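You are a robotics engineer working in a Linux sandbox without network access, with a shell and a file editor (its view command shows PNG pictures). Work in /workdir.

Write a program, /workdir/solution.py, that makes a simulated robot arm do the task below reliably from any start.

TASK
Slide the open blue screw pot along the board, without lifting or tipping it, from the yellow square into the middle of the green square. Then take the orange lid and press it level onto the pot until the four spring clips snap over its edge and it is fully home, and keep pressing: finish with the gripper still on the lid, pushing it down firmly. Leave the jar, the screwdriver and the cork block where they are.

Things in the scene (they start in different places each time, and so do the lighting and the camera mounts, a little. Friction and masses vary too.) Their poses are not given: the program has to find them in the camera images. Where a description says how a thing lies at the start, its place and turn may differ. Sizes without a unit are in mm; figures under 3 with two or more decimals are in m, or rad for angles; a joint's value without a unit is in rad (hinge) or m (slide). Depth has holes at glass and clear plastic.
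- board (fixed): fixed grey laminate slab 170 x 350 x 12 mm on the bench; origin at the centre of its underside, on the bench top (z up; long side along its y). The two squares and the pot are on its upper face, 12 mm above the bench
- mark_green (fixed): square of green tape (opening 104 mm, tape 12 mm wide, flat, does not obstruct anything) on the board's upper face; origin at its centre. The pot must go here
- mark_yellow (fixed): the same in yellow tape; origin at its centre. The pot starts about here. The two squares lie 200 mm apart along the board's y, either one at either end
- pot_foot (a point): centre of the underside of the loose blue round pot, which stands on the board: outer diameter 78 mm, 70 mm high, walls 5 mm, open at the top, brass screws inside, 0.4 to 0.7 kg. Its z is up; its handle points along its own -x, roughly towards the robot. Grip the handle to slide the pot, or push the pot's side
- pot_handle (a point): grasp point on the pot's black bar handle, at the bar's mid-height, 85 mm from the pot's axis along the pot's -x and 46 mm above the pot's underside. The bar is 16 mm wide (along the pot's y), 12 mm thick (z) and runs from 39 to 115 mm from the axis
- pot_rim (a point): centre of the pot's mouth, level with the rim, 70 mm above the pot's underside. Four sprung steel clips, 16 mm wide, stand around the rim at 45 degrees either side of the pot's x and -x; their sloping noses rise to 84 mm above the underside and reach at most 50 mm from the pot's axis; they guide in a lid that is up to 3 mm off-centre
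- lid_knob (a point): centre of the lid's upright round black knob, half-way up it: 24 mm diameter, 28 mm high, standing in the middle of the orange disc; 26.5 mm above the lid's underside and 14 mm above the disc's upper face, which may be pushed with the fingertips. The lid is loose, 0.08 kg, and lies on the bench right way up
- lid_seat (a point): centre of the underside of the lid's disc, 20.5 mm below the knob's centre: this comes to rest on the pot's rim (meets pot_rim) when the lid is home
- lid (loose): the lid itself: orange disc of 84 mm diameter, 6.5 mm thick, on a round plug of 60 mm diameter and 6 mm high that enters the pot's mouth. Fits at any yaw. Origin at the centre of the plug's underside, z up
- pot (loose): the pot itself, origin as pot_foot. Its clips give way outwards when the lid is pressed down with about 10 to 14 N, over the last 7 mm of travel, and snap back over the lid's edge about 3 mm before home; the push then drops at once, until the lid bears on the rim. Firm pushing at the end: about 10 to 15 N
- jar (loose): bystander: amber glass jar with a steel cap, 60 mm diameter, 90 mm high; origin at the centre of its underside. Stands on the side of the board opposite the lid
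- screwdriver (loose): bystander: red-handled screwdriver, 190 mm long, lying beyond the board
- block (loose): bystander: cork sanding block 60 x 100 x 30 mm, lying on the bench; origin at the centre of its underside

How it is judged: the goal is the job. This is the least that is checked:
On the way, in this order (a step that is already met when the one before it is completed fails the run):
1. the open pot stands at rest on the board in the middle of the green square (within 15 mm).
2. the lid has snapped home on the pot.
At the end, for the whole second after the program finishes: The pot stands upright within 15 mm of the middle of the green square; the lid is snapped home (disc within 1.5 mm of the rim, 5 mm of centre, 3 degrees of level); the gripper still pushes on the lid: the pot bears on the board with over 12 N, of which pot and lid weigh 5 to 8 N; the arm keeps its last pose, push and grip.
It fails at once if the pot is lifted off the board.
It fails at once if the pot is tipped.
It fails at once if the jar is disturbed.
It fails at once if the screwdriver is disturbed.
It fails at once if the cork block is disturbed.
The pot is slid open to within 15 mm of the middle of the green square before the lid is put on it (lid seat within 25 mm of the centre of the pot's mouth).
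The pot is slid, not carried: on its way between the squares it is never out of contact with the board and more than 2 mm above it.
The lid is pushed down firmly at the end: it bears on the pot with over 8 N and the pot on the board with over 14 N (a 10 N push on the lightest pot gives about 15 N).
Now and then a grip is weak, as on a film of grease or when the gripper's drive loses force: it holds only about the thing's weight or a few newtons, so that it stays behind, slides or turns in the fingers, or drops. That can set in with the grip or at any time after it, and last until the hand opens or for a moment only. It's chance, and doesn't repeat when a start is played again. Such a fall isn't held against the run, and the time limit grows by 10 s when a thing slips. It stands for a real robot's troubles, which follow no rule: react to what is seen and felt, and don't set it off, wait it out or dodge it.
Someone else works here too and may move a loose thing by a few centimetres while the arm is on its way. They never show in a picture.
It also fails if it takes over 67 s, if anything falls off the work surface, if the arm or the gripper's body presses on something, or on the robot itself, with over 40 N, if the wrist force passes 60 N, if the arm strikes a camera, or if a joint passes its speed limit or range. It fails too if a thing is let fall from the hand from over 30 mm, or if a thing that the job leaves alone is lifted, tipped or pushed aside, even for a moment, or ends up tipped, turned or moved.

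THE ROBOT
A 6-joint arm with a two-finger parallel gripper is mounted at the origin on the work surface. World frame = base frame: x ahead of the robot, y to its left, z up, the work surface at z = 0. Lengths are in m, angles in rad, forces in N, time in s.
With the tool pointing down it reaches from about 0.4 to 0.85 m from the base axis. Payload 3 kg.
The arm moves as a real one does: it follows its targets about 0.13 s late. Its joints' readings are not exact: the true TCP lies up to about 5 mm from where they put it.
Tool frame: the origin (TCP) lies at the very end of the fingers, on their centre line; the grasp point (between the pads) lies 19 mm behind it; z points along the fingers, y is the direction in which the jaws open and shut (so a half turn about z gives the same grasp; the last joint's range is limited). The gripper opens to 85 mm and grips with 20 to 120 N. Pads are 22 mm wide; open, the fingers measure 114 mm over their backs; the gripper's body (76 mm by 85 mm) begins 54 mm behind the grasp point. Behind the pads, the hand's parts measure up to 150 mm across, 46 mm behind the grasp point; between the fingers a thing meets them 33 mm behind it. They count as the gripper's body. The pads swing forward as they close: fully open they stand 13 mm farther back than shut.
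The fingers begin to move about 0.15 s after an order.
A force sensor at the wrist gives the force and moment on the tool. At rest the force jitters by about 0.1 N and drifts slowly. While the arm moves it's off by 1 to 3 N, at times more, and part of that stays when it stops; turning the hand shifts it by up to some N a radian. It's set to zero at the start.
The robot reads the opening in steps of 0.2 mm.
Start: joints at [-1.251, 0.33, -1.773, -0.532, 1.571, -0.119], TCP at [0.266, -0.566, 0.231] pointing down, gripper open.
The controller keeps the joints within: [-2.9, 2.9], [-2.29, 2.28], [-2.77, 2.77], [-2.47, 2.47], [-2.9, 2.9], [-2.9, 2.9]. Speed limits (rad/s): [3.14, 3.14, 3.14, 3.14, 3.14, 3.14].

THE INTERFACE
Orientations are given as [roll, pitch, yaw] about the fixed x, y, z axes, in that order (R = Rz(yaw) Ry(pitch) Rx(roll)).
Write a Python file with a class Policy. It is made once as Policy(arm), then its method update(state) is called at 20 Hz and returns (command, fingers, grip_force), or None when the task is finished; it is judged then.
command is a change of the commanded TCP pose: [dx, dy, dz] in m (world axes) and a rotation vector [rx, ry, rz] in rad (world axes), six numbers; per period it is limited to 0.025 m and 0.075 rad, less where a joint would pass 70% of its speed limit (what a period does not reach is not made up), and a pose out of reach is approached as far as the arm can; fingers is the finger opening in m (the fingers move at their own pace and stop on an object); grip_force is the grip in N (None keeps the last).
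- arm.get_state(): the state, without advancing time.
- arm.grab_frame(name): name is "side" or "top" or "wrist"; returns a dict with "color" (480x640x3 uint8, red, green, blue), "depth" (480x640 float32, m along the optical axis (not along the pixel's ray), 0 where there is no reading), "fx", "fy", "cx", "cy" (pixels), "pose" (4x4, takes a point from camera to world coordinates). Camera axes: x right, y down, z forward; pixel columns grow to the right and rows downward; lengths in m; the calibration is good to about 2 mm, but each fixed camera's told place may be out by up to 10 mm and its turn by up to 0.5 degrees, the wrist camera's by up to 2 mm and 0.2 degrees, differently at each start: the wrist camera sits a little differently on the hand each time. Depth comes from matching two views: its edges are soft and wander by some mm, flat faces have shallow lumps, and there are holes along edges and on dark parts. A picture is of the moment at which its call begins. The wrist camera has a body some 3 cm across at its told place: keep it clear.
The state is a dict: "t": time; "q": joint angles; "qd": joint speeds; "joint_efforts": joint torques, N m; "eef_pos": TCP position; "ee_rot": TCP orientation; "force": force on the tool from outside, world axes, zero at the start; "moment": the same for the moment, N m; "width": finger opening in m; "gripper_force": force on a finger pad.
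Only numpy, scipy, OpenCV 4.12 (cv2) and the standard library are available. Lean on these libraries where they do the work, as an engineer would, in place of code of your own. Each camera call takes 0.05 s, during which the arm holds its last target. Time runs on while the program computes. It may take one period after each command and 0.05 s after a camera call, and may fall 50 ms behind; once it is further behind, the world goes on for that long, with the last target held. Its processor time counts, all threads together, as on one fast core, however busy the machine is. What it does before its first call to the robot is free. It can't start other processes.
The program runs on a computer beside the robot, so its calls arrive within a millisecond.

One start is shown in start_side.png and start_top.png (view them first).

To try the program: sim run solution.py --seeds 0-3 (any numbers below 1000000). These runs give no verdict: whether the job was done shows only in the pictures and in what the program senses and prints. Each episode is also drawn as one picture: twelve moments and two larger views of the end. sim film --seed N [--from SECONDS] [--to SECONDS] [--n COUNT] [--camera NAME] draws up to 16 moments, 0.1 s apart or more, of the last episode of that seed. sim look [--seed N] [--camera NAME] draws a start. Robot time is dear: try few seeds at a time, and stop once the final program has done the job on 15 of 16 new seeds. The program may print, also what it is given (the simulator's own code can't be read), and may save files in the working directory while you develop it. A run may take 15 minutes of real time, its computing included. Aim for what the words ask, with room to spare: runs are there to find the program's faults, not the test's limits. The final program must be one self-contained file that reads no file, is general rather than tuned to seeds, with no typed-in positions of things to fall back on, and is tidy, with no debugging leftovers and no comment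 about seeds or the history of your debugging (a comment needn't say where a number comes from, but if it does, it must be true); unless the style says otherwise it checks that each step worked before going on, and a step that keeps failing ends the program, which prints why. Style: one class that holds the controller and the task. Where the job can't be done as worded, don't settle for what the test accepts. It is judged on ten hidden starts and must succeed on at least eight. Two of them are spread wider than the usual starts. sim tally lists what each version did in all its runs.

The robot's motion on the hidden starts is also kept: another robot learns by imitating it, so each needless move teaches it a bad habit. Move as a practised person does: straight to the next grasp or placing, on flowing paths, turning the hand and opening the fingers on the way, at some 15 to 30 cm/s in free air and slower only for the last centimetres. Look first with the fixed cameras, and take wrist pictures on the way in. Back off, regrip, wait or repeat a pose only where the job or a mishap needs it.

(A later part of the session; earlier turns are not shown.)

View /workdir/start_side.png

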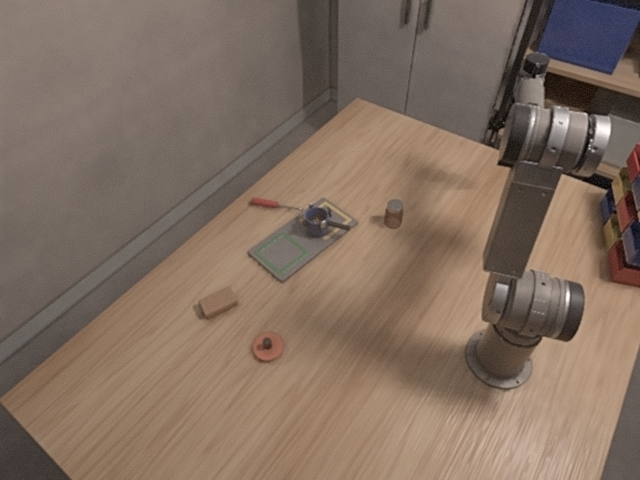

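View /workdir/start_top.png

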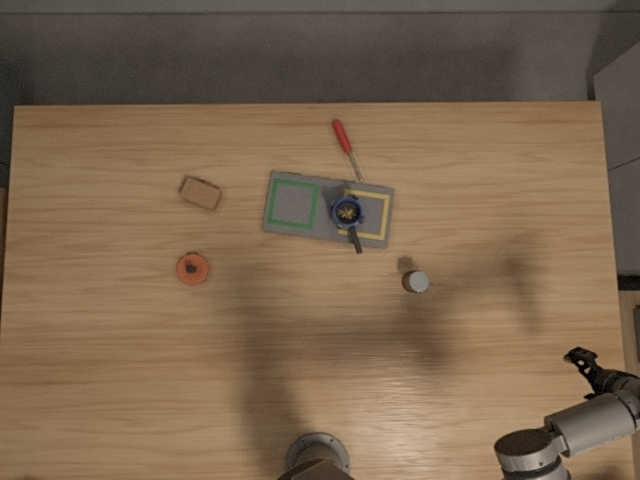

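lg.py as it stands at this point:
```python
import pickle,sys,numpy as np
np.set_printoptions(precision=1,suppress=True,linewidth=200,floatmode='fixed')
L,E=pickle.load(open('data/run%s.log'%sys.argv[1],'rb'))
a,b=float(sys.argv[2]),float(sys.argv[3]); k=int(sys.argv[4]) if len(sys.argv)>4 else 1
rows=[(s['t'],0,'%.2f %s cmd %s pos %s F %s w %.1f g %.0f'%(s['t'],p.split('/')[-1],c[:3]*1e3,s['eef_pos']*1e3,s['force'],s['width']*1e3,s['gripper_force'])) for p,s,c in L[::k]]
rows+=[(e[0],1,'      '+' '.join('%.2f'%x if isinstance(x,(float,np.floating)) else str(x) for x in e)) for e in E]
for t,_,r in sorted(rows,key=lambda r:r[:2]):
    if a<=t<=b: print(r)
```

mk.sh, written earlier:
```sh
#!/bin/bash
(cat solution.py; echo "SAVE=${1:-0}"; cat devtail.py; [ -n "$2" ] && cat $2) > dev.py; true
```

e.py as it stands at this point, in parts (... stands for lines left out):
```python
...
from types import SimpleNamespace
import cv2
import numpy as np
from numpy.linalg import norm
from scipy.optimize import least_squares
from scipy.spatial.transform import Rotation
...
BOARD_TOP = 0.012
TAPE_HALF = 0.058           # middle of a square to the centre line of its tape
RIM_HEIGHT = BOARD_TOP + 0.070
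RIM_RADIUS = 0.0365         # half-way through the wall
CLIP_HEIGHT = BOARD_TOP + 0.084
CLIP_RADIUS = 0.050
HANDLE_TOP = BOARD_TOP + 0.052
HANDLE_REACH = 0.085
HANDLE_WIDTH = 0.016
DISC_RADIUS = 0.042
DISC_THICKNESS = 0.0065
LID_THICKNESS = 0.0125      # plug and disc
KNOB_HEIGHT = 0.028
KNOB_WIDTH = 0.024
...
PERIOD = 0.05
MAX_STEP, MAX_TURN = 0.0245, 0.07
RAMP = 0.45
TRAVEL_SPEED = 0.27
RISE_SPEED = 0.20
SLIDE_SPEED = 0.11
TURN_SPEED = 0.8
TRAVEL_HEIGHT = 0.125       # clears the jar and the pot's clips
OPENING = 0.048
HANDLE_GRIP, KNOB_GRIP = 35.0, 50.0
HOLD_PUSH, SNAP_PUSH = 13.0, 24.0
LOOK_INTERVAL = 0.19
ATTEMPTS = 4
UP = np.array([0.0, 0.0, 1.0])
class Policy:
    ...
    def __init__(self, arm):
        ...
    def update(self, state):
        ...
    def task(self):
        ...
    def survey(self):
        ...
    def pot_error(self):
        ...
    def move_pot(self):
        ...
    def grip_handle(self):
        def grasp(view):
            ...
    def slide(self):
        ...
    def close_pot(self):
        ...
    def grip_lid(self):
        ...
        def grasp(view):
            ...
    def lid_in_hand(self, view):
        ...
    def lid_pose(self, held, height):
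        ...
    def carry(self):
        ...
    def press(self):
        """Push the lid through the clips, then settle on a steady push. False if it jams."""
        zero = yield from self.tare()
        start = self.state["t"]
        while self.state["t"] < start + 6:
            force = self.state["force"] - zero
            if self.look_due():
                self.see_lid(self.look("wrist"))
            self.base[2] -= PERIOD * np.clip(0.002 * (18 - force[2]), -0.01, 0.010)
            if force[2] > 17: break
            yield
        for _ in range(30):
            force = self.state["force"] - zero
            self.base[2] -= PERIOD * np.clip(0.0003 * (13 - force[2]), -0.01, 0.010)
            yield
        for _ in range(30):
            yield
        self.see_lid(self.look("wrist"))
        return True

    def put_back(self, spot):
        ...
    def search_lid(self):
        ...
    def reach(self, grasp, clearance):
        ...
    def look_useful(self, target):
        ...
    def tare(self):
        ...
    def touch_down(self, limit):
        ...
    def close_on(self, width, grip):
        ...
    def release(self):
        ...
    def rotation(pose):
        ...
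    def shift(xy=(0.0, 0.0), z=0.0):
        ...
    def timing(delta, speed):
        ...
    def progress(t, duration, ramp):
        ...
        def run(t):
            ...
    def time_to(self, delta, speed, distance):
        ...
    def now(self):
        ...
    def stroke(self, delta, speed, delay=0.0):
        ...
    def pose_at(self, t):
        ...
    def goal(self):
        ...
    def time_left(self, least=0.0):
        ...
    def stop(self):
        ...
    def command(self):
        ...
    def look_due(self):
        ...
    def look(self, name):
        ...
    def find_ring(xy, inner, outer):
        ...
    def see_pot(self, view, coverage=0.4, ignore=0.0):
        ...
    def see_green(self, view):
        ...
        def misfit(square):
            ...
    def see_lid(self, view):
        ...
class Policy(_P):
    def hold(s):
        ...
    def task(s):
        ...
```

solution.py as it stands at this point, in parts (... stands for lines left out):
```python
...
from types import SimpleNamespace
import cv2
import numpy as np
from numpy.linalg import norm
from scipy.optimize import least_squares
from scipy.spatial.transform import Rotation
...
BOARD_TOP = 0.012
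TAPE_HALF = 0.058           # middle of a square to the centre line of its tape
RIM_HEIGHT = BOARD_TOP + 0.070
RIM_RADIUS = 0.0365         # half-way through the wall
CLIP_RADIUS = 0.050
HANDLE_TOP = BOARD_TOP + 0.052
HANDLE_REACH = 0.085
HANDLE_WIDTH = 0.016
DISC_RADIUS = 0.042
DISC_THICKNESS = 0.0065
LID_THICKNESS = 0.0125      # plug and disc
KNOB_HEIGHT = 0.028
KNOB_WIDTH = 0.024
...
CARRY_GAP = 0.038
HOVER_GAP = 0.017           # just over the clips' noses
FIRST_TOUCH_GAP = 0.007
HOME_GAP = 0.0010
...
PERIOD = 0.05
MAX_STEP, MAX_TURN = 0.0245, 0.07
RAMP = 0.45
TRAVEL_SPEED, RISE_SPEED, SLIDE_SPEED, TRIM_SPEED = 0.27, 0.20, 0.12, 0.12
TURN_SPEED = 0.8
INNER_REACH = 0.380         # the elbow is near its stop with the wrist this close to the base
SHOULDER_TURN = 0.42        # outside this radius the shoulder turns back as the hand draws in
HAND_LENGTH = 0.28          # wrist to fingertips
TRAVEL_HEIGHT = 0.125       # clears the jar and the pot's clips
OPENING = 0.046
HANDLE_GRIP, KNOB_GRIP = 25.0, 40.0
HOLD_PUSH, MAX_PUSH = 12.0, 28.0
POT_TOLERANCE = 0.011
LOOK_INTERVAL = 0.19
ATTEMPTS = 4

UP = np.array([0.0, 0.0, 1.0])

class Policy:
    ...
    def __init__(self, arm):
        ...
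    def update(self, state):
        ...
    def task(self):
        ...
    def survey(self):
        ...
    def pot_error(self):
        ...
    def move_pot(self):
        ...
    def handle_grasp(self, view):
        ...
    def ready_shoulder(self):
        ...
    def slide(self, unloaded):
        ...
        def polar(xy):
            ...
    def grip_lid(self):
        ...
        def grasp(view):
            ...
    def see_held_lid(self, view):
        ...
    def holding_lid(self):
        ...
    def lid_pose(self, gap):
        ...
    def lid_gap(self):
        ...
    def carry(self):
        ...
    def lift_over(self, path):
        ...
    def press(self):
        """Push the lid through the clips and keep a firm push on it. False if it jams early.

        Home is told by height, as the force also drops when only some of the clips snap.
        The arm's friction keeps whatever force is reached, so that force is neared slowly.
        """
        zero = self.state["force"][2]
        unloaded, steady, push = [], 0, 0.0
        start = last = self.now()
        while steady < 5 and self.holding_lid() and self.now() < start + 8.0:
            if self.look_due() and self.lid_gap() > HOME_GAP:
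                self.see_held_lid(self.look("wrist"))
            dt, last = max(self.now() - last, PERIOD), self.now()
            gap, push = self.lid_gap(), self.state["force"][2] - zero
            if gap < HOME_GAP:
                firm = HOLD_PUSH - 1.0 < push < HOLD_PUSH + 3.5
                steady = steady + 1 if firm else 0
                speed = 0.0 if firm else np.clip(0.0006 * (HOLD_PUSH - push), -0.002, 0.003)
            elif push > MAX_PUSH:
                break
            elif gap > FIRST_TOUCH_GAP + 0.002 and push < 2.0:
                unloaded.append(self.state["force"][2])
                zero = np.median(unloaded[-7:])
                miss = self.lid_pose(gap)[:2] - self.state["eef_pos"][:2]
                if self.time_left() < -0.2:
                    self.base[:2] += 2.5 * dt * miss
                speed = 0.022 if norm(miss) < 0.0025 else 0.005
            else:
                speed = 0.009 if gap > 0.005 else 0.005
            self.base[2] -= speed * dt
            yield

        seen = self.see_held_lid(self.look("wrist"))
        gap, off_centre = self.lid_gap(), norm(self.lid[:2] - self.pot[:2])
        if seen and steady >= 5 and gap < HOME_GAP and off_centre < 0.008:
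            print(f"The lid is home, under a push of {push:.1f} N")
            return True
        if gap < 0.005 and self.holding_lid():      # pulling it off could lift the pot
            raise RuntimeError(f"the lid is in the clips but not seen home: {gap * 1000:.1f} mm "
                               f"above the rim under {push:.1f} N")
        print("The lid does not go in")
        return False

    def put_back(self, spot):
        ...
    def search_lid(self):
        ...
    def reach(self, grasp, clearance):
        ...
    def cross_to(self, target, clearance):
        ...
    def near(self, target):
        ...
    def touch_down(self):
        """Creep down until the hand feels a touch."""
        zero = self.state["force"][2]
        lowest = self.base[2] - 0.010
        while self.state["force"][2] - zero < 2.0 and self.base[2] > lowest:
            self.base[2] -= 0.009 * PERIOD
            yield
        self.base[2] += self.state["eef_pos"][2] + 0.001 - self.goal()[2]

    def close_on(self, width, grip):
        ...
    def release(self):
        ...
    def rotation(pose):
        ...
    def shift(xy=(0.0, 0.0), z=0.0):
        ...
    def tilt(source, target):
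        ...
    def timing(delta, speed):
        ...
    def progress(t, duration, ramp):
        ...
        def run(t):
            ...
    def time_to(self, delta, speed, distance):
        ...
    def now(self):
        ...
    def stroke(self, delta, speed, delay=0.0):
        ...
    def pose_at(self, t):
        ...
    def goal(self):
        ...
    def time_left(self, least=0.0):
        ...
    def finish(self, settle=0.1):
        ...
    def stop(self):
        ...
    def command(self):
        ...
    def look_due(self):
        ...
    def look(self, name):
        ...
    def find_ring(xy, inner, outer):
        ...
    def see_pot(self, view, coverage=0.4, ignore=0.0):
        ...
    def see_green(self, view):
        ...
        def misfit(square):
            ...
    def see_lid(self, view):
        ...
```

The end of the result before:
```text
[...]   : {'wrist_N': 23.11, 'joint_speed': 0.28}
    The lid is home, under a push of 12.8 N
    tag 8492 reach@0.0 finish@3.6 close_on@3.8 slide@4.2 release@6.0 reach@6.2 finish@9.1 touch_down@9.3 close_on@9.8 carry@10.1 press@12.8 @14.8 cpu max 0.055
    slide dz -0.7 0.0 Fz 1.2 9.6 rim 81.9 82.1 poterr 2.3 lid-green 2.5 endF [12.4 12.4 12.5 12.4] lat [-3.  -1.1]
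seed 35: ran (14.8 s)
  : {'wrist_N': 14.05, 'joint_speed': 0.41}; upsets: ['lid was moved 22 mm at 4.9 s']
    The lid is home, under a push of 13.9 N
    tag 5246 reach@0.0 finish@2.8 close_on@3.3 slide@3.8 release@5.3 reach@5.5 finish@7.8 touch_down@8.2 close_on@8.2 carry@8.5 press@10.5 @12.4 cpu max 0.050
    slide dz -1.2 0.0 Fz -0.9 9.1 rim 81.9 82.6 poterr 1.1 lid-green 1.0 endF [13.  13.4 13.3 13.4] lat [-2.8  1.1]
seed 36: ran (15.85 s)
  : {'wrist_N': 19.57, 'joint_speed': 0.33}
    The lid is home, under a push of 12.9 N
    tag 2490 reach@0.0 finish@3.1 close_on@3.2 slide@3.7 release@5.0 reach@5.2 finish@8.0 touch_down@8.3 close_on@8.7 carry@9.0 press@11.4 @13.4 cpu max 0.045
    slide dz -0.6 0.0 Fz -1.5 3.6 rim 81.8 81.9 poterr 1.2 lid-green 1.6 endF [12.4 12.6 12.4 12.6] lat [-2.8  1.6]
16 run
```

```bash
cd /workdir; python3 lg.py 6668 11.6 14.2 1 | cut -c1-110;  python3 lg.py 0692 9.7 13.7 2 | cut -c1-110; python3 lg.py 5246 7.6 8.7 1 | cut -c1-110; ls -t pics | grep _26
```

```bash
cd /workdir; cp pics/$(ls -t pics | grep _26 | head -1) a.png
```

View /workdir/a.png

```text
11.60 carry cmd [503.5 118.0 125.1] pos [532.7 154.2 123.7] F [-0.5 -0.8 -0.1] w 22.7 g 39
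      11.60 lid [533.6 156.2 123.8] [0.9 0.1] tool [ 1.7 -1.5 -0.1] h 124.87
11.70 carry cmd [501.5 115.7 123.8] pos [517.4 137.0 123.8] F [ 0.5  0.4 -1.1] w 22.7 g 39
11.75 carry cmd [500.6 114.8 120.8] pos [511.9 131.0 123.8] F [ 0.5  0.4 -0.6] w 22.7 g 39
11.80 carry cmd [500.4 114.5 111.7] pos [507.0 125.5 123.4] F [-0.7 -0.1 -0.4] w 22.7 g 39
      11.80 lid [508.0 128.0 123.6] [ 0.8 -0.0] tool [ 1.8 -1.9 -0.2] h 124.65
11.90 carry cmd [500.4 114.5 107.7] pos [501.7 119.3 121.2] F [-0.9  0.3 -1.4] w 22.7 g 39
11.95 carry cmd [500.4 114.5 105.2] pos [501.5 117.8 120.7] F [-0.2 -0.2  0.6] w 22.7 g 39
12.00 carry cmd [500.4 114.5 104.3] pos [501.8 117.0 118.1] F [-0.1 -0.2 -0.0] w 22.7 g 39
      12.00 lid [502.7 119.8 118.2] [0.1 0.1] tool [ 1.9 -2.2 -0.1] h 119.28
12.10 press cmd [500.4 114.5 103.2] pos [501.2 116.2 111.5] F [-0.3  0.4 -1.0] w 22.7 g 39
12.15 press cmd [500.4 114.5 102.1] pos [501.1 115.9 109.4] F [-0.6  0.3 -1.0] w 22.7 g 39
12.20 press cmd [500.4 114.5  99.9] pos [500.9 115.6 107.6] F [-0.3  0.8 -1.3] w 23.5 g 16
      12.20 lid [501.9 118.7 107.8] [ 0.3 -0.0] tool [ 2.1 -2.5 -0.2] h 108.81
12.30 press cmd [500.4 114.4  98.8] pos [500.8 115.0 104.8] F [-0.3  0.3 -0.9] w 23.7 g 9
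12.35 press cmd [500.3 114.3  97.7] pos [500.7 114.8 103.4] F [-0.1  0.5 -0.9] w 23.7 g 9
12.40 press cmd [500.3 114.1  95.5] pos [500.7 114.7 102.0] F [-0.3  0.0 -1.2] w 23.7 g 9
      12.40 lid [501.5 117.5 102.3] [ 0.5 -0.1] tool [ 1.8 -2.3 -0.3] h 103.29
12.50 press cmd [500.4 114.1  94.4] pos [500.5 114.3  99.5] F [ 0.1  0.1 -0.8] w 23.7 g 9
12.55 press cmd [500.4 114.1  93.3] pos [500.5 114.2  98.4] F [ 0.2 -0.2 -0.4] w 23.7 g 9
12.60 press cmd [500.4 114.1  91.1] pos [500.5 114.1  97.1] F [-0.4 -0.3 -0.4] w 23.7 g 9
      12.60 lid [501.5 117.0  97.2] [0.3 0.1] tool [ 2.0 -2.4 -0.1] h 98.20
12.70 press cmd [500.4 114.1  90.6] pos [500.5 113.9  94.8] F [-0.9  0.2  0.1] w 23.7 g 9
12.75 press cmd [500.4 114.1  90.2] pos [500.7 114.0  93.9] F [-1.3  2.2  3.2] w 23.7 g 10
12.80 press cmd [500.4 114.1  89.3] pos [500.8 114.2  93.0] F [-1.7  1.9  5.8] w 23.7 g 10
      12.80 lid [502.5 117.6  93.3] [-1.0 -0.4] tool [ 2.9 -2.5 -0.3] h 94.26
12.90 press cmd [500.4 114.1  89.0] pos [501.2 114.2  92.1] F [-1.9  1.1  9.2] w 23.9 g 10
12.95 press cmd [500.4 114.1  88.8] pos [501.3 114.2  91.7] F [-1.9  0.9 10.3] w 23.9 g 10
13.00 press cmd [500.4 114.1  88.3] pos [501.4 114.2  91.3] F [-1.6  1.0 11.2] w 23.9 g 10
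      13.00 lid [502.9 117.9  91.7] [-1.5 -0.6] tool [ 2.8 -2.8 -0.3] h 92.62
13.10 press cmd [500.4 114.1  88.0] pos [501.1 114.2  90.4] F [1.4 1.1 4.9] w 22.7 g 41
13.15 press cmd [500.4 114.1  87.8] pos [501.2 114.2  90.1] F [-1.2  1.4  8.1] w 22.7 g 41
13.20 press cmd [500.4 114.1  87.3] pos [501.3 114.2  90.0] F [-2.7  1.4 10.7] w 22.7 g 42
      13.20 lid [502.2 117.1  90.5] [-2.6 -2.4] tool [ 1.9 -2.4 -0.5] h 91.41
13.30 press cmd [500.4 114.1  87.0] pos [501.5 114.2  89.7] F [-4.7  1.6 14.2] w 22.7 g 42
13.35 press cmd [500.4 114.1  86.8] pos [501.7 114.3  89.6] F [-5.3  1.1 16.0] w 22.7 g 42
13.40 press cmd [500.4 114.1  86.3] pos [501.8 114.3  89.5] F [-5.6  0.8 18.0] w 22.7 g 43
      13.40 lid [502.9 117.6  89.3] [-3.5 -1.2] tool [ 2.3 -2.7  0.2] h 90.22
13.50 press cmd [500.4 114.1  86.0] pos [502.0 114.3  89.3] F [-6.2  0.8 20.7] w 22.7 g 43
13.55 press cmd [500.4 114.1  85.8] pos [502.2 114.3  89.2] F [-6.6  1.1 22.8] w 22.7 g 43
13.60 press cmd [500.4 114.1  85.3] pos [502.3 114.3  89.1] F [-6.9  0.8 24.3] w 22.7 g 43
      13.60 lid [502.8 117.1  89.0] [-2.6 -1.0] tool [ 1.5 -2.3  0.0] h 89.98
13.70  cmd [500.4 114.1  85.3] pos [502.6 114.3  88.9] F [-7.8  0.9 27.3] w 22.7 g 43
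      13.70 lid [503.7 117.3  89.0] [-2.3 -1.1] tool [ 2.2 -2.3 -0.1] h 89.98
13.80  cmd [500.4 114.1  85.3] pos [502.8 114.4  88.6] F [-2.8  2.7 23.2] w 22.7 g 42
13.85  cmd [500.4 114.1  85.3] pos [502.5 114.3  88.2] F [ 2.3  1.4 20.1] w 22.7 g 42
13.90  cmd [500.4 114.1  85.3] pos [502.5 114.3  88.1] F [ 3.2  1.9 21.9] w 22.7 g 42
13.95  cmd [500.4 114.1  85.3] pos [502.5 114.3  88.1] F [ 1.5  1.5 18.7] w 22.7 g 42
14.00  cmd [500.4 114.1  85.3] pos [502.6 114.3  88.1] F [ 1.9  1.9 19.5] w 22.7 g 42
14.05  cmd [500.4 114.1  85.3] pos [502.6 114.3  88.1] F [ 1.7  2.0 19.3] w 22.7 g 42
14.10  cmd [500.4 114.1  85.3] pos [502.6 114.3  88.1] F [ 1.9  2.1 19.6] w 22.7 g 42
14.15  cmd [500.4 114.1  85.3] pos [502.6 114.3  88.1] F [ 1.7  1.9 19.6] w 22.7 g 42
14.20  cmd [500.4 114.1  85.3] pos [502.6 114.3  88.1] F [ 1.8  1.9 19.6] w 22.7 g 42
9.80 finish cmd [ 423.2 -391.0   12.9] pos [ 422.3 -389.5   17.9] F [ 0.1 -1.3 -0.1] w 46.0 g 0
9.90 finish cmd [ 423.2 -391.0   12.9] pos [ 422.8 -390.2   14.7] F [ 0.2 -0.8 -0.5] w 46.0 g 0
10.00 touch_down cmd [ 423.2 -391.0   12.5] pos [ 423.1 -390.7   13.7] F [ 0.5 -0.4 -0.1] w 32.7 g 0
10.10 touch_down cmd [ 423.2 -391.0   11.6] pos [ 423.2 -390.9   13.1] F [ 0.3 -1.0  0.1] w 25.0 g 0
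10.20 touch_down cmd [ 423.2 -391.0   10.7] pos [ 423.3 -391.0   12.3] F [ 0.1 -0.7  0.1] w 25.0 g 0
10.30 touch_down cmd [ 423.2 -391.0    9.8] pos [ 423.3 -391.0   11.3] F [-0.3 -0.4  1.4] w 25.0 g 1
10.40 close_on cmd [ 423.2 -391.0   12.2] pos [ 423.8 -391.7   11.2] F [-1.5  1.2 11.5] w 25.0 g 6
10.50 close_on cmd [ 423.2 -391.0   12.2] pos [ 423.8 -391.7   11.3] F [-1.1  1.2  9.5] w 25.0 g 5
10.60 close_on cmd [ 423.2 -391.0   12.2] pos [ 424.0 -391.7   11.4] F [-1.3  0.8 24.7] w 22.9 g 41
      10.65 lid [ 425.2 -389.6   10.2] [ 0.2 -0.4] tool [ 0.7 -2.4  1.2] h 12.37
10.75 carry cmd [ 423.2 -391.0   13.0] pos [ 424.0 -391.7   11.3] F [ 1.7 -2.3 18.9] w 22.9 g 48
10.85 carry cmd [ 423.2 -391.0   23.1] pos [ 423.9 -391.7   11.3] F [-0.0 -2.6 11.1] w 23.9 g 7
      10.85 lid [ 425.3 -389.3   10.2] [ 0.2 -0.5] tool [ 0.8 -2.7  1.1] h 12.40
11.00 carry cmd [ 423.2 -391.0   38.0] pos [ 423.9 -391.7   14.0] F [ 0.6 -0.2 -1.6] w 24.1 g 0
      11.05 lid [ 425.0 -389.7   10.3] [ 0.3 -0.6] tool [ 0.2 -2.5  9.0] h 12.51
11.15 carry cmd [ 423.7 -388.9   68.3] pos [ 425.4 -393.5   32.4] F [ 0.4 -0.5 -0.9] w 23.9 g 2
11.25 stop cmd [ 425.4 -381.4   89.3] pos [ 425.8 -394.0   51.2] F [-0.8 -1.3 -1.4] w 15.1 g 0
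11.35 stop cmd [ 426.3 -377.3   98.4] pos [ 424.9 -392.6   74.1] F [-0.6 -2.5  0.3] w 0.6 g 0
11.45 release cmd [ 426.3 -377.3   98.4] pos [ 425.4 -388.2   91.1] F [-0.4 -0.1  0.7] w 0.0 g 0
11.55 release cmd [ 426.3 -377.3   98.4] pos [ 425.6 -384.6   97.5] F [ 0.4 -1.4  0.6] w 0.0 g 0
11.65 reach cmd [ 426.2 -377.7   98.4] pos [ 425.6 -381.7   98.3] F [ 0.2 -1.0  0.1] w 5.9 g 0
      11.65 lid [ 424.5 -389.7    9.8] [ 0.2 -0.1] tool [ 0.5  7.9 88.5] h 12.29
11.80 reach cmd [ 425.4 -383.5   98.4] pos [ 426.0 -379.4   98.3] F [ 0.3 -0.9 -0.0] w 28.3 g 0
      11.85 lid [ 424.2 -389.7    9.9] [ 0.3 -0.2] tool [ 0.7 10.5 88.2] h 12.40
11.95 reach cmd [ 424.5 -389.7   97.6] pos [ 425.3 -378.6   97.2] F [-0.6 -0.4 -0.8] w 45.8 g 0
12.05 reach cmd [ 424.5 -389.7   87.3] pos [ 426.7 -383.0   99.6] F [-0.2 -1.8  0.7] w 46.0 g 0
      12.05 lid [ 424.5 -389.6   10.0] [ 0.1 -0.5] tool [-0.8  6.8 89.7] h 12.41
12.20 reach cmd [ 424.5 -389.7   72.4] pos [ 425.1 -386.3   93.7] F [-0.2 -0.3 -0.5] w 46.0 g 0
      12.25 lid [ 424.4 -390.5   10.1] [ 0.3 -0.3] tool [ 0.2  3.4 79.0] h 12.46
12.35 reach cmd [ 424.5 -389.7   44.0] pos [ 426.1 -389.3   78.7] F [-0.2 -0.3  1.5] w 46.0 g 0
12.45 reach cmd [ 424.5 -389.7   21.7] pos [ 427.2 -390.8   62.3] F [-0.3 -1.3  0.2] w 46.0 g 0
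      12.45 lid [ 424.7 -390.2   10.1] [ 0.3 -0.4] tool [-2.6 -0.1 52.1] h 12.45
12.60 reach cmd [ 424.5 -389.7   14.9] pos [ 427.0 -390.7   37.2] F [-0.4 -0.7  0.1] w 46.0 g 0
      12.65 lid [ 424.8 -390.9   10.2] [ 0.3 -0.3] tool [-1.7  1.0 19.1] h 12.40
12.75 finish cmd [ 424.5 -389.7   13.3] pos [ 425.9 -389.4   19.0] F [ 0.1 -1.3 -0.5] w 46.0 g 0
12.85 finish cmd [ 424.5 -389.7   13.3] pos [ 425.8 -389.3   15.1] F [ 0.7 -0.4 -0.4] w 46.0 g 0
12.95 finish cmd [ 424.5 -389.7   13.3] pos [ 425.3 -389.9   14.0] F [ 0.1 -1.0 -0.2] w 40.1 g 0
13.05 touch_down cmd [ 424.5 -389.7   12.4] pos [ 425.1 -390.2   13.8] F [ 0.3 -1.3  0.2] w 25.8 g 0
13.15 touch_down cmd [ 424.5 -389.7   11.5] pos [ 425.0 -390.3   13.2] F [ 0.1 -1.0  0.2] w 25.0 g 0
13.25 touch_down cmd [ 424.5 -389.7   10.6] pos [ 424.9 -390.3   12.3] F [ 0.0 -1.0  0.1] w 25.0 g 0
13.35 touch_down cmd [ 424.5 -389.7    9.7] pos [ 424.8 -390.1   11.3] F [ 0.2 -1.3  0.1] w 25.0 g 0
13.45 close_on cmd [ 424.5 -389.7   12.2] pos [ 425.1 -390.5   11.2] F [-1.9  1.5 14.9] w 25.0 g 7
13.55 close_on cmd [ 424.5 -389.7   12.2] pos [ 425.1 -390.5   11.2] F [-1.7  1.3 12.1] w 25.0 g 6
13.65 close_on cmd [ 424.5 -389.7   12.2] pos [ 425.2 -390.6   11.3] F [-3.7  3.7 29.6] w 22.9 g 43
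      13.70 lid [ 425.8 -388.3   10.1] [ 0.1 -0.2] tool [ 0.2 -2.4  1.2] h 12.27
7.60 reach cmd [569.8 209.8  28.7] pos [565.0 209.0  63.2] F [ 0.4  0.2 -0.6] w 46.0 g 0
7.65 reach cmd [569.8 209.8  22.2] pos [566.0 209.6  54.6] F [0.9 0.5 0.1] w 46.0 g 0
7.70 reach cmd [569.8 209.8  14.3] pos [566.4 209.8  44.2] F [ 1.9  0.1 -0.3] w 46.0 g 0
      7.70 lid [570.3 209.3   9.1] [ 0.4 -0.0] tool [ 4.1  0.2 35.0] h 12.43
7.80 reach cmd [569.8 209.8  12.6] pos [566.0 209.7  27.9] F [ 0.8  0.1 -0.2] w 46.0 g 0
7.85 finish cmd [569.8 209.8  12.0] pos [566.2 209.7  22.7] F [ 0.6  0.2 -0.2] w 46.0 g 0
7.90 finish cmd [569.8 209.8  12.0] pos [566.6 209.8  18.1] F [ 1.0  0.9 -0.3] w 46.0 g 0
7.95 finish cmd [569.8 209.8  12.0] pos [567.1 209.9  14.8] F [ 0.9  0.4 -0.1] w 46.0 g 0
8.00 finish cmd [569.8 209.8  12.0] pos [567.7 210.1  12.9] F [ 0.7  0.9 -0.3] w 46.0 g 0
8.05 finish cmd [569.8 209.8  12.0] pos [568.2 210.2  11.7] F [ 0.9  0.4 -0.3] w 40.1 g 0
8.10 finish cmd [569.8 209.8  12.0] pos [568.6 210.0  11.2] F [ 0.9  0.5 -0.2] w 32.7 g 0
8.15 touch_down cmd [569.8 209.8  11.5] pos [569.3 209.8  11.2] F [ 0.5 -1.2  6.5] w 26.0 g 3
8.20 close_on cmd [569.8 209.8  12.2] pos [569.7 209.8  11.2] F [-1.1  0.3  8.7] w 25.2 g 6
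8.25 close_on cmd [569.8 209.8  12.2] pos [570.0 209.9  11.2] F [-1.5  0.1 10.3] w 25.2 g 7
8.30 close_on cmd [569.8 209.8  12.2] pos [570.1 209.9  11.2] F [-1.4  0.1  9.0] w 25.2 g 6
8.35 close_on cmd [569.8 209.8  12.2] pos [570.1 209.9  11.2] F [-1.2 -0.0  9.0] w 25.2 g 6
8.40 close_on cmd [569.8 209.8  12.2] pos [570.2 210.0  11.4] F [-1.5  0.7 13.7] w 22.9 g 40
8.45 close_on cmd [569.8 209.8  12.2] pos [570.3 210.0  11.4] F [-1.5  0.4 13.7] w 22.9 g 40
8.50 carry cmd [569.8 209.8  12.3] pos [570.3 210.0  11.4] F [-1.5  0.5 13.7] w 22.9 g 40
      8.50 lid [571.9 210.6   9.3] [0.4 0.0] tool [ 1.6 -0.7  2.1] h 12.41
8.60 carry cmd [569.8 209.8  13.0] pos [570.3 210.0  11.4] F [-1.5  0.6 13.5] w 22.9 g 40
8.65 carry cmd [569.8 209.8  14.8] pos [570.3 210.0  11.4] F [-1.6  0.3 13.7] w 22.9 g 40
8.70 carry cmd [569.8 209.8  23.1] pos [570.3 210.0  11.4] F [-1.6  0.5 13.5] w 22.9 g 40
      8.70 lid [572.1 210.1   9.2] [ 0.3 -0.1] tool [ 1.8 -0.2  2.2] h 12.40
film_67_26.png
```

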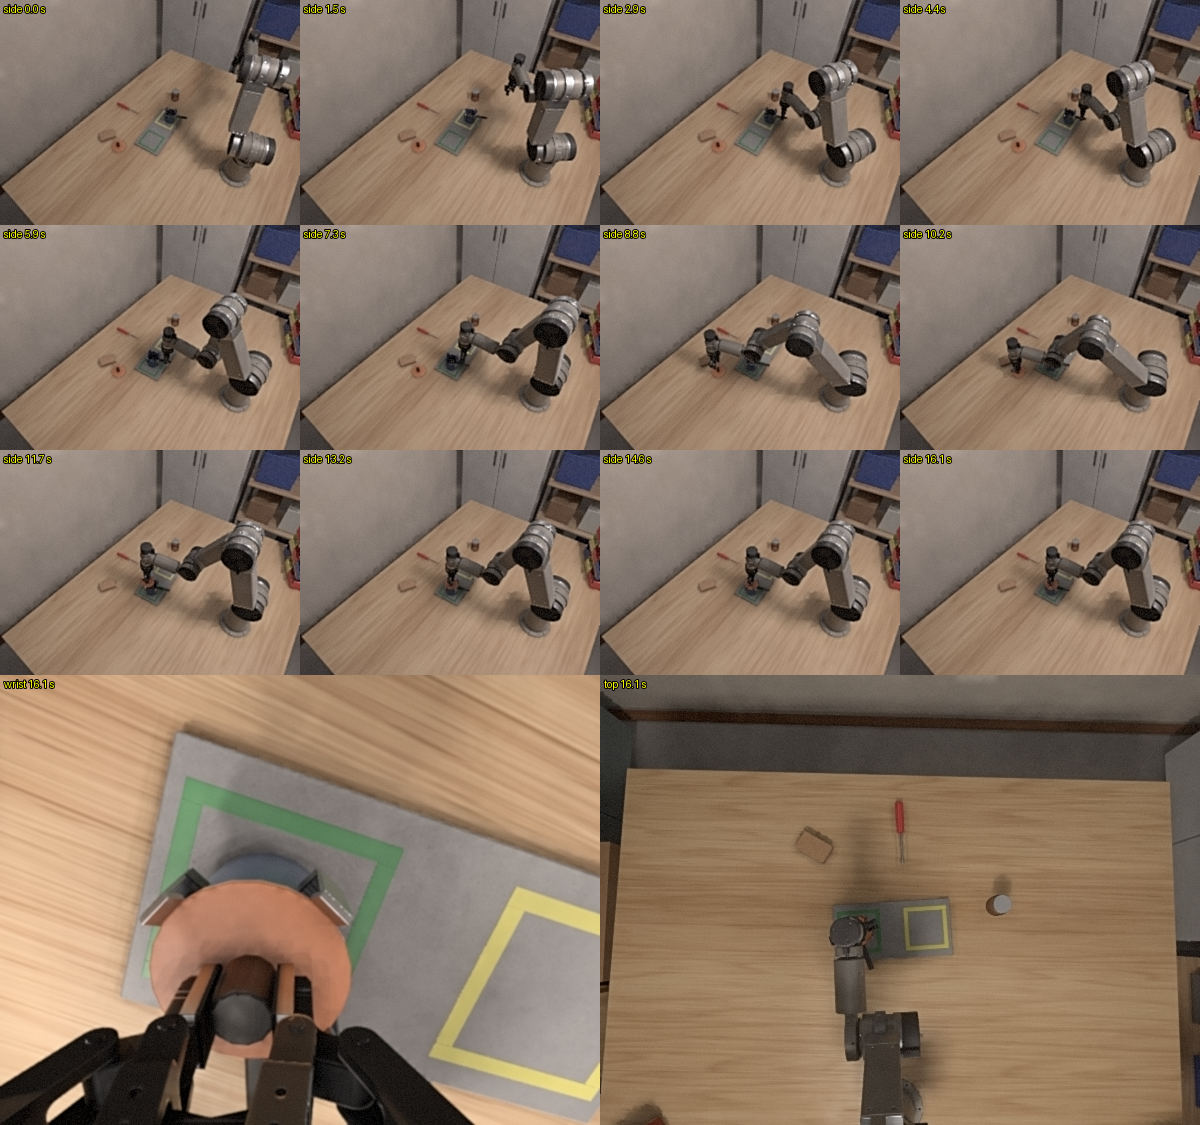

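```bash
cd /workdir; python3 - <<'E'
s=open('solution.py').read()
def rep(a,b):
    global s
    assert s.count(a)==1,a
    s=s.replace(a,b)
rep('''        zero = self.state["force"][2]
        unloaded, steady''','''        zero = self.state["force"]
        unloaded, steady''')
rep('''            gap, push = self.lid_gap(), self.state["force"][2] - zero
''','''            force = self.state["force"] - zero
            gap, push = self.lid_gap(), force[2]
''')
rep('''                unloaded.append(self.state["force"][2])
                zero = np.median(unloaded[-7:])''','''                unloaded.append(self.state["force"])
                zero = np.median(unloaded[-7:], axis=0)''')
rep('''                speed = 0.009 if gap > 0.005 else 0.005
''','''                speed = 0.009 if gap > 0.005 else 0.005
                self.base[:2] += 0.0006 * dt * np.clip(force[:2], -5.0, 5.0)
                if push > HOLD_PUSH + 5.0:
                    self.grip = LIGHT_GRIP      # lets a tilted lid level itself in the fingers
''')
rep("HANDLE_GRIP, KNOB_GRIP = 25.0, 40.0","HANDLE_GRIP, KNOB_GRIP, LIGHT_GRIP = 25.0, 30.0, 20.0")
rep("12.0, 28.0","12.0, 36.0")
open('solution.py','w').write(s)
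E
cat > t1.py <<'E'

_Q=Policy
class Policy(_Q):
    def update(s,st):
        r=_Q.update(s,st)
        if r is not None and s.stack=='press' and not getattr(s,'over',0):
            if s.lid_gap()<.0032: s.over=1
            elif s.lid_gap()<.011: r=(r[0],.0238,r[2])
        return r
E
./mk.sh 0 t1.py; sim run dev.py --seeds 26,14,29,9 | grep -v -e printed: -e drawn | sed 's/peaks (.*limit)//'; python3 lg.py 6668 12.5 14.8 2 | cut -c1-110
```

```text
seed 26: ran (16.25 s)
  : {'wrist_N': 18.63, 'joint_speed': 0.35}
    The lid is home, under a push of 13.8 N
    tag 6668 reach@0.0 finish@3.0 close_on@3.5 slide@4.0 release@6.3 reach@6.5 finish@9.1 touch_down@9.3 close_on@9.9 carry@10.2 press@12.1 @13.8 cpu max 0.051
    slide dz -1.1 0.0 Fz -0.9 15.1 rim 81.7 82.1 poterr 1.2 lid-green 1.4 endF [13.2 13.   4.9  5.1] lat [ 1.1 -1.2]
seed 14: ran (15.9 s)
  : {'wrist_N': 12.76, 'joint_speed': 0.4}
    The lid is home, under a push of 13.3 N
    tag 5118 reach@0.0 finish@2.6 close_on@3.1 slide@3.6 release@5.8 reach@6.0 finish@8.7 touch_down@9.0 close_on@9.2 carry@9.6 press@11.8 @13.5 cpu max 0.057
    slide dz -0.4 0.0 Fz -1.3 8.9 rim 81.9 82.1 poterr 1.0 lid-green 0.2 endF [12.6 11.7 11.6 11.6] lat [0.5 1.6]
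seed 29: ran (16.3 s)
  : {'wrist_N': 19.11, 'joint_speed': 0.3}
    The lid is home, under a push of 12.1 N
    tag 6478 reach@0.0 finish@3.5 close_on@4.0 slide@4.4 release@7.1 reach@7.3 finish@9.2 touch_down@9.5 close_on@10.1 carry@10.4 press@12.1 @13.9 cpu max 0.062
    slide dz -1.9 0.0 Fz -1.9 10.1 rim 82.1 82.8 poterr 2.4 lid-green 2.8 endF [11.2 11.2 11.4 11.2] lat [-1.5  0.9]
seed 9: ran (20.4 s)
  : {'wrist_N': 17.08, 'joint_speed': 0.37}; upsets: ['lid was moved 22 mm at 7.7 s']
    The lid slipped out of the fingers
    The lid is home, under a push of 15.2 N
    tag 3938 reach@0.0 finish@2.8 close_on@3.3 slide@3.8 release@5.5 reach@5.8 finish@8.6 touch_down@8.9 close_on@9.4 carry@9.8 stop@10.3 release@10.6 reach@10.8 finish@11.8 touch_down@12.3 close_on@12.9 carry@13.2 press@15.9 @18.0 cpu max 0.054
    slide dz -1.5 0.0 Fz -1.3 11.6 rim 81.8 82.5 poterr 0.4 lid-green 0.3 endF [14.6 14.7 14.7 14.8] lat [-5.   2.1]
4 run
12.55 press cmd [500.3 114.1  93.3] pos [500.5 114.1  98.4] F [ 0.2 -0.2 -0.4] w 23.1 g 30
      12.60 lid [501.5 116.9  97.2] [0.4 0.1] tool [ 2.1 -2.3 -0.2] h 98.19
12.70 press cmd [500.3 114.1  90.6] pos [500.4 113.9  94.8] F [-1.2  0.1  0.3] w 23.1 g 30
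12.80 press cmd [500.1 114.3  89.3] pos [500.7 114.0  93.1] F [-2.6  1.6  6.3] w 23.1 g 31
      12.80 lid [501.9 117.0  93.1] [ 0.0 -0.0] tool [ 2.2 -2.3 -0.1] h 94.09
12.95 press cmd [499.9 114.3  88.8] pos [501.1 114.1  91.6] F [-2.7  0.6 10.7] w 23.9 g 11
      13.00 lid [504.3 117.7  91.6] [-0.1 -0.2] tool [ 4.3 -2.1 -0.3] h 92.61
13.10 press cmd [499.8 114.4  88.0] pos [501.2 114.1  90.8] F [-2.4  0.8 12.7] w 23.9 g 12
13.20 press cmd [499.6 114.5  87.3] pos [501.2 114.1  90.4] F [-2.2  0.8 13.4] w 23.9 g 12
      13.20 lid [502.1 117.3  90.7] [-0.2 -0.0] tool [ 2.0 -2.7 -0.3] h 91.64
13.35 press cmd [499.6 114.6  86.8] pos [500.5 114.1  89.0] F [-0.8  1.7  4.1] w 23.9 g 7
      13.40 lid [502.8 117.5  89.1] [-2.2 -1.0] tool [ 3.5 -2.3 -0.3] h 90.06
13.50 press cmd [499.5 114.6  86.0] pos [500.5 114.1  88.3] F [0.9 1.3 6.6] w 23.1 g 30
13.60 press cmd [499.5 114.6  86.0] pos [500.8 114.2  88.1] F [-1.7  1.2 10.5] w 23.1 g 31
13.70 press cmd [499.5 114.6  86.0] pos [501.0 114.2  87.9] F [-2.9  1.4 12.4] w 23.1 g 31
13.80 press cmd [499.5 114.6  86.0] pos [501.0 114.2  87.8] F [-3.3  1.3 12.9] w 23.1 g 31
      13.85 lid [503.5 117.1  88.1] [-0.8 -0.5] tool [ 3.4 -1.7 -0.2] h 89.02
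13.95  cmd [499.5 114.6  86.0] pos [501.0 114.2  87.8] F [-3.3  1.4 13.1] w 23.1 g 31
14.05  cmd [499.5 114.6  86.0] pos [501.0 114.2  87.8] F [-3.1  1.5 12.8] w 23.1 g 31
14.15  cmd [499.5 114.6  86.0] pos [501.0 114.2  87.8] F [-3.1  1.5 13.1] w 23.1 g 31
14.25  cmd [499.5 114.6  86.0] pos [501.0 114.2  87.8] F [-3.1  1.5 13.0] w 23.1 g 31
14.35  cmd [499.5 114.6  86.0] pos [501.0 114.2  87.8] F [-3.1  1.6 13.1] w 23.1 g 31
14.45  cmd [499.5 114.6  86.0] pos [501.0 114.2  87.8] F [-3.1  1.6 13.0] w 23.1 g 31
14.55  cmd [499.5 114.6  86.0] pos [500.3 114.1  87.1] F [ 1.5 -1.2  3.9] w 23.1 g 31
14.65  cmd [499.5 114.6  86.0] pos [500.3 114.1  87.1] F [ 1.4 -1.4  4.8] w 23.1 g 31
14.75  cmd [499.5 114.6  86.0] pos [500.3 114.1  87.1] F [ 0.9 -1.0  5.3] w 23.1 g 31
```

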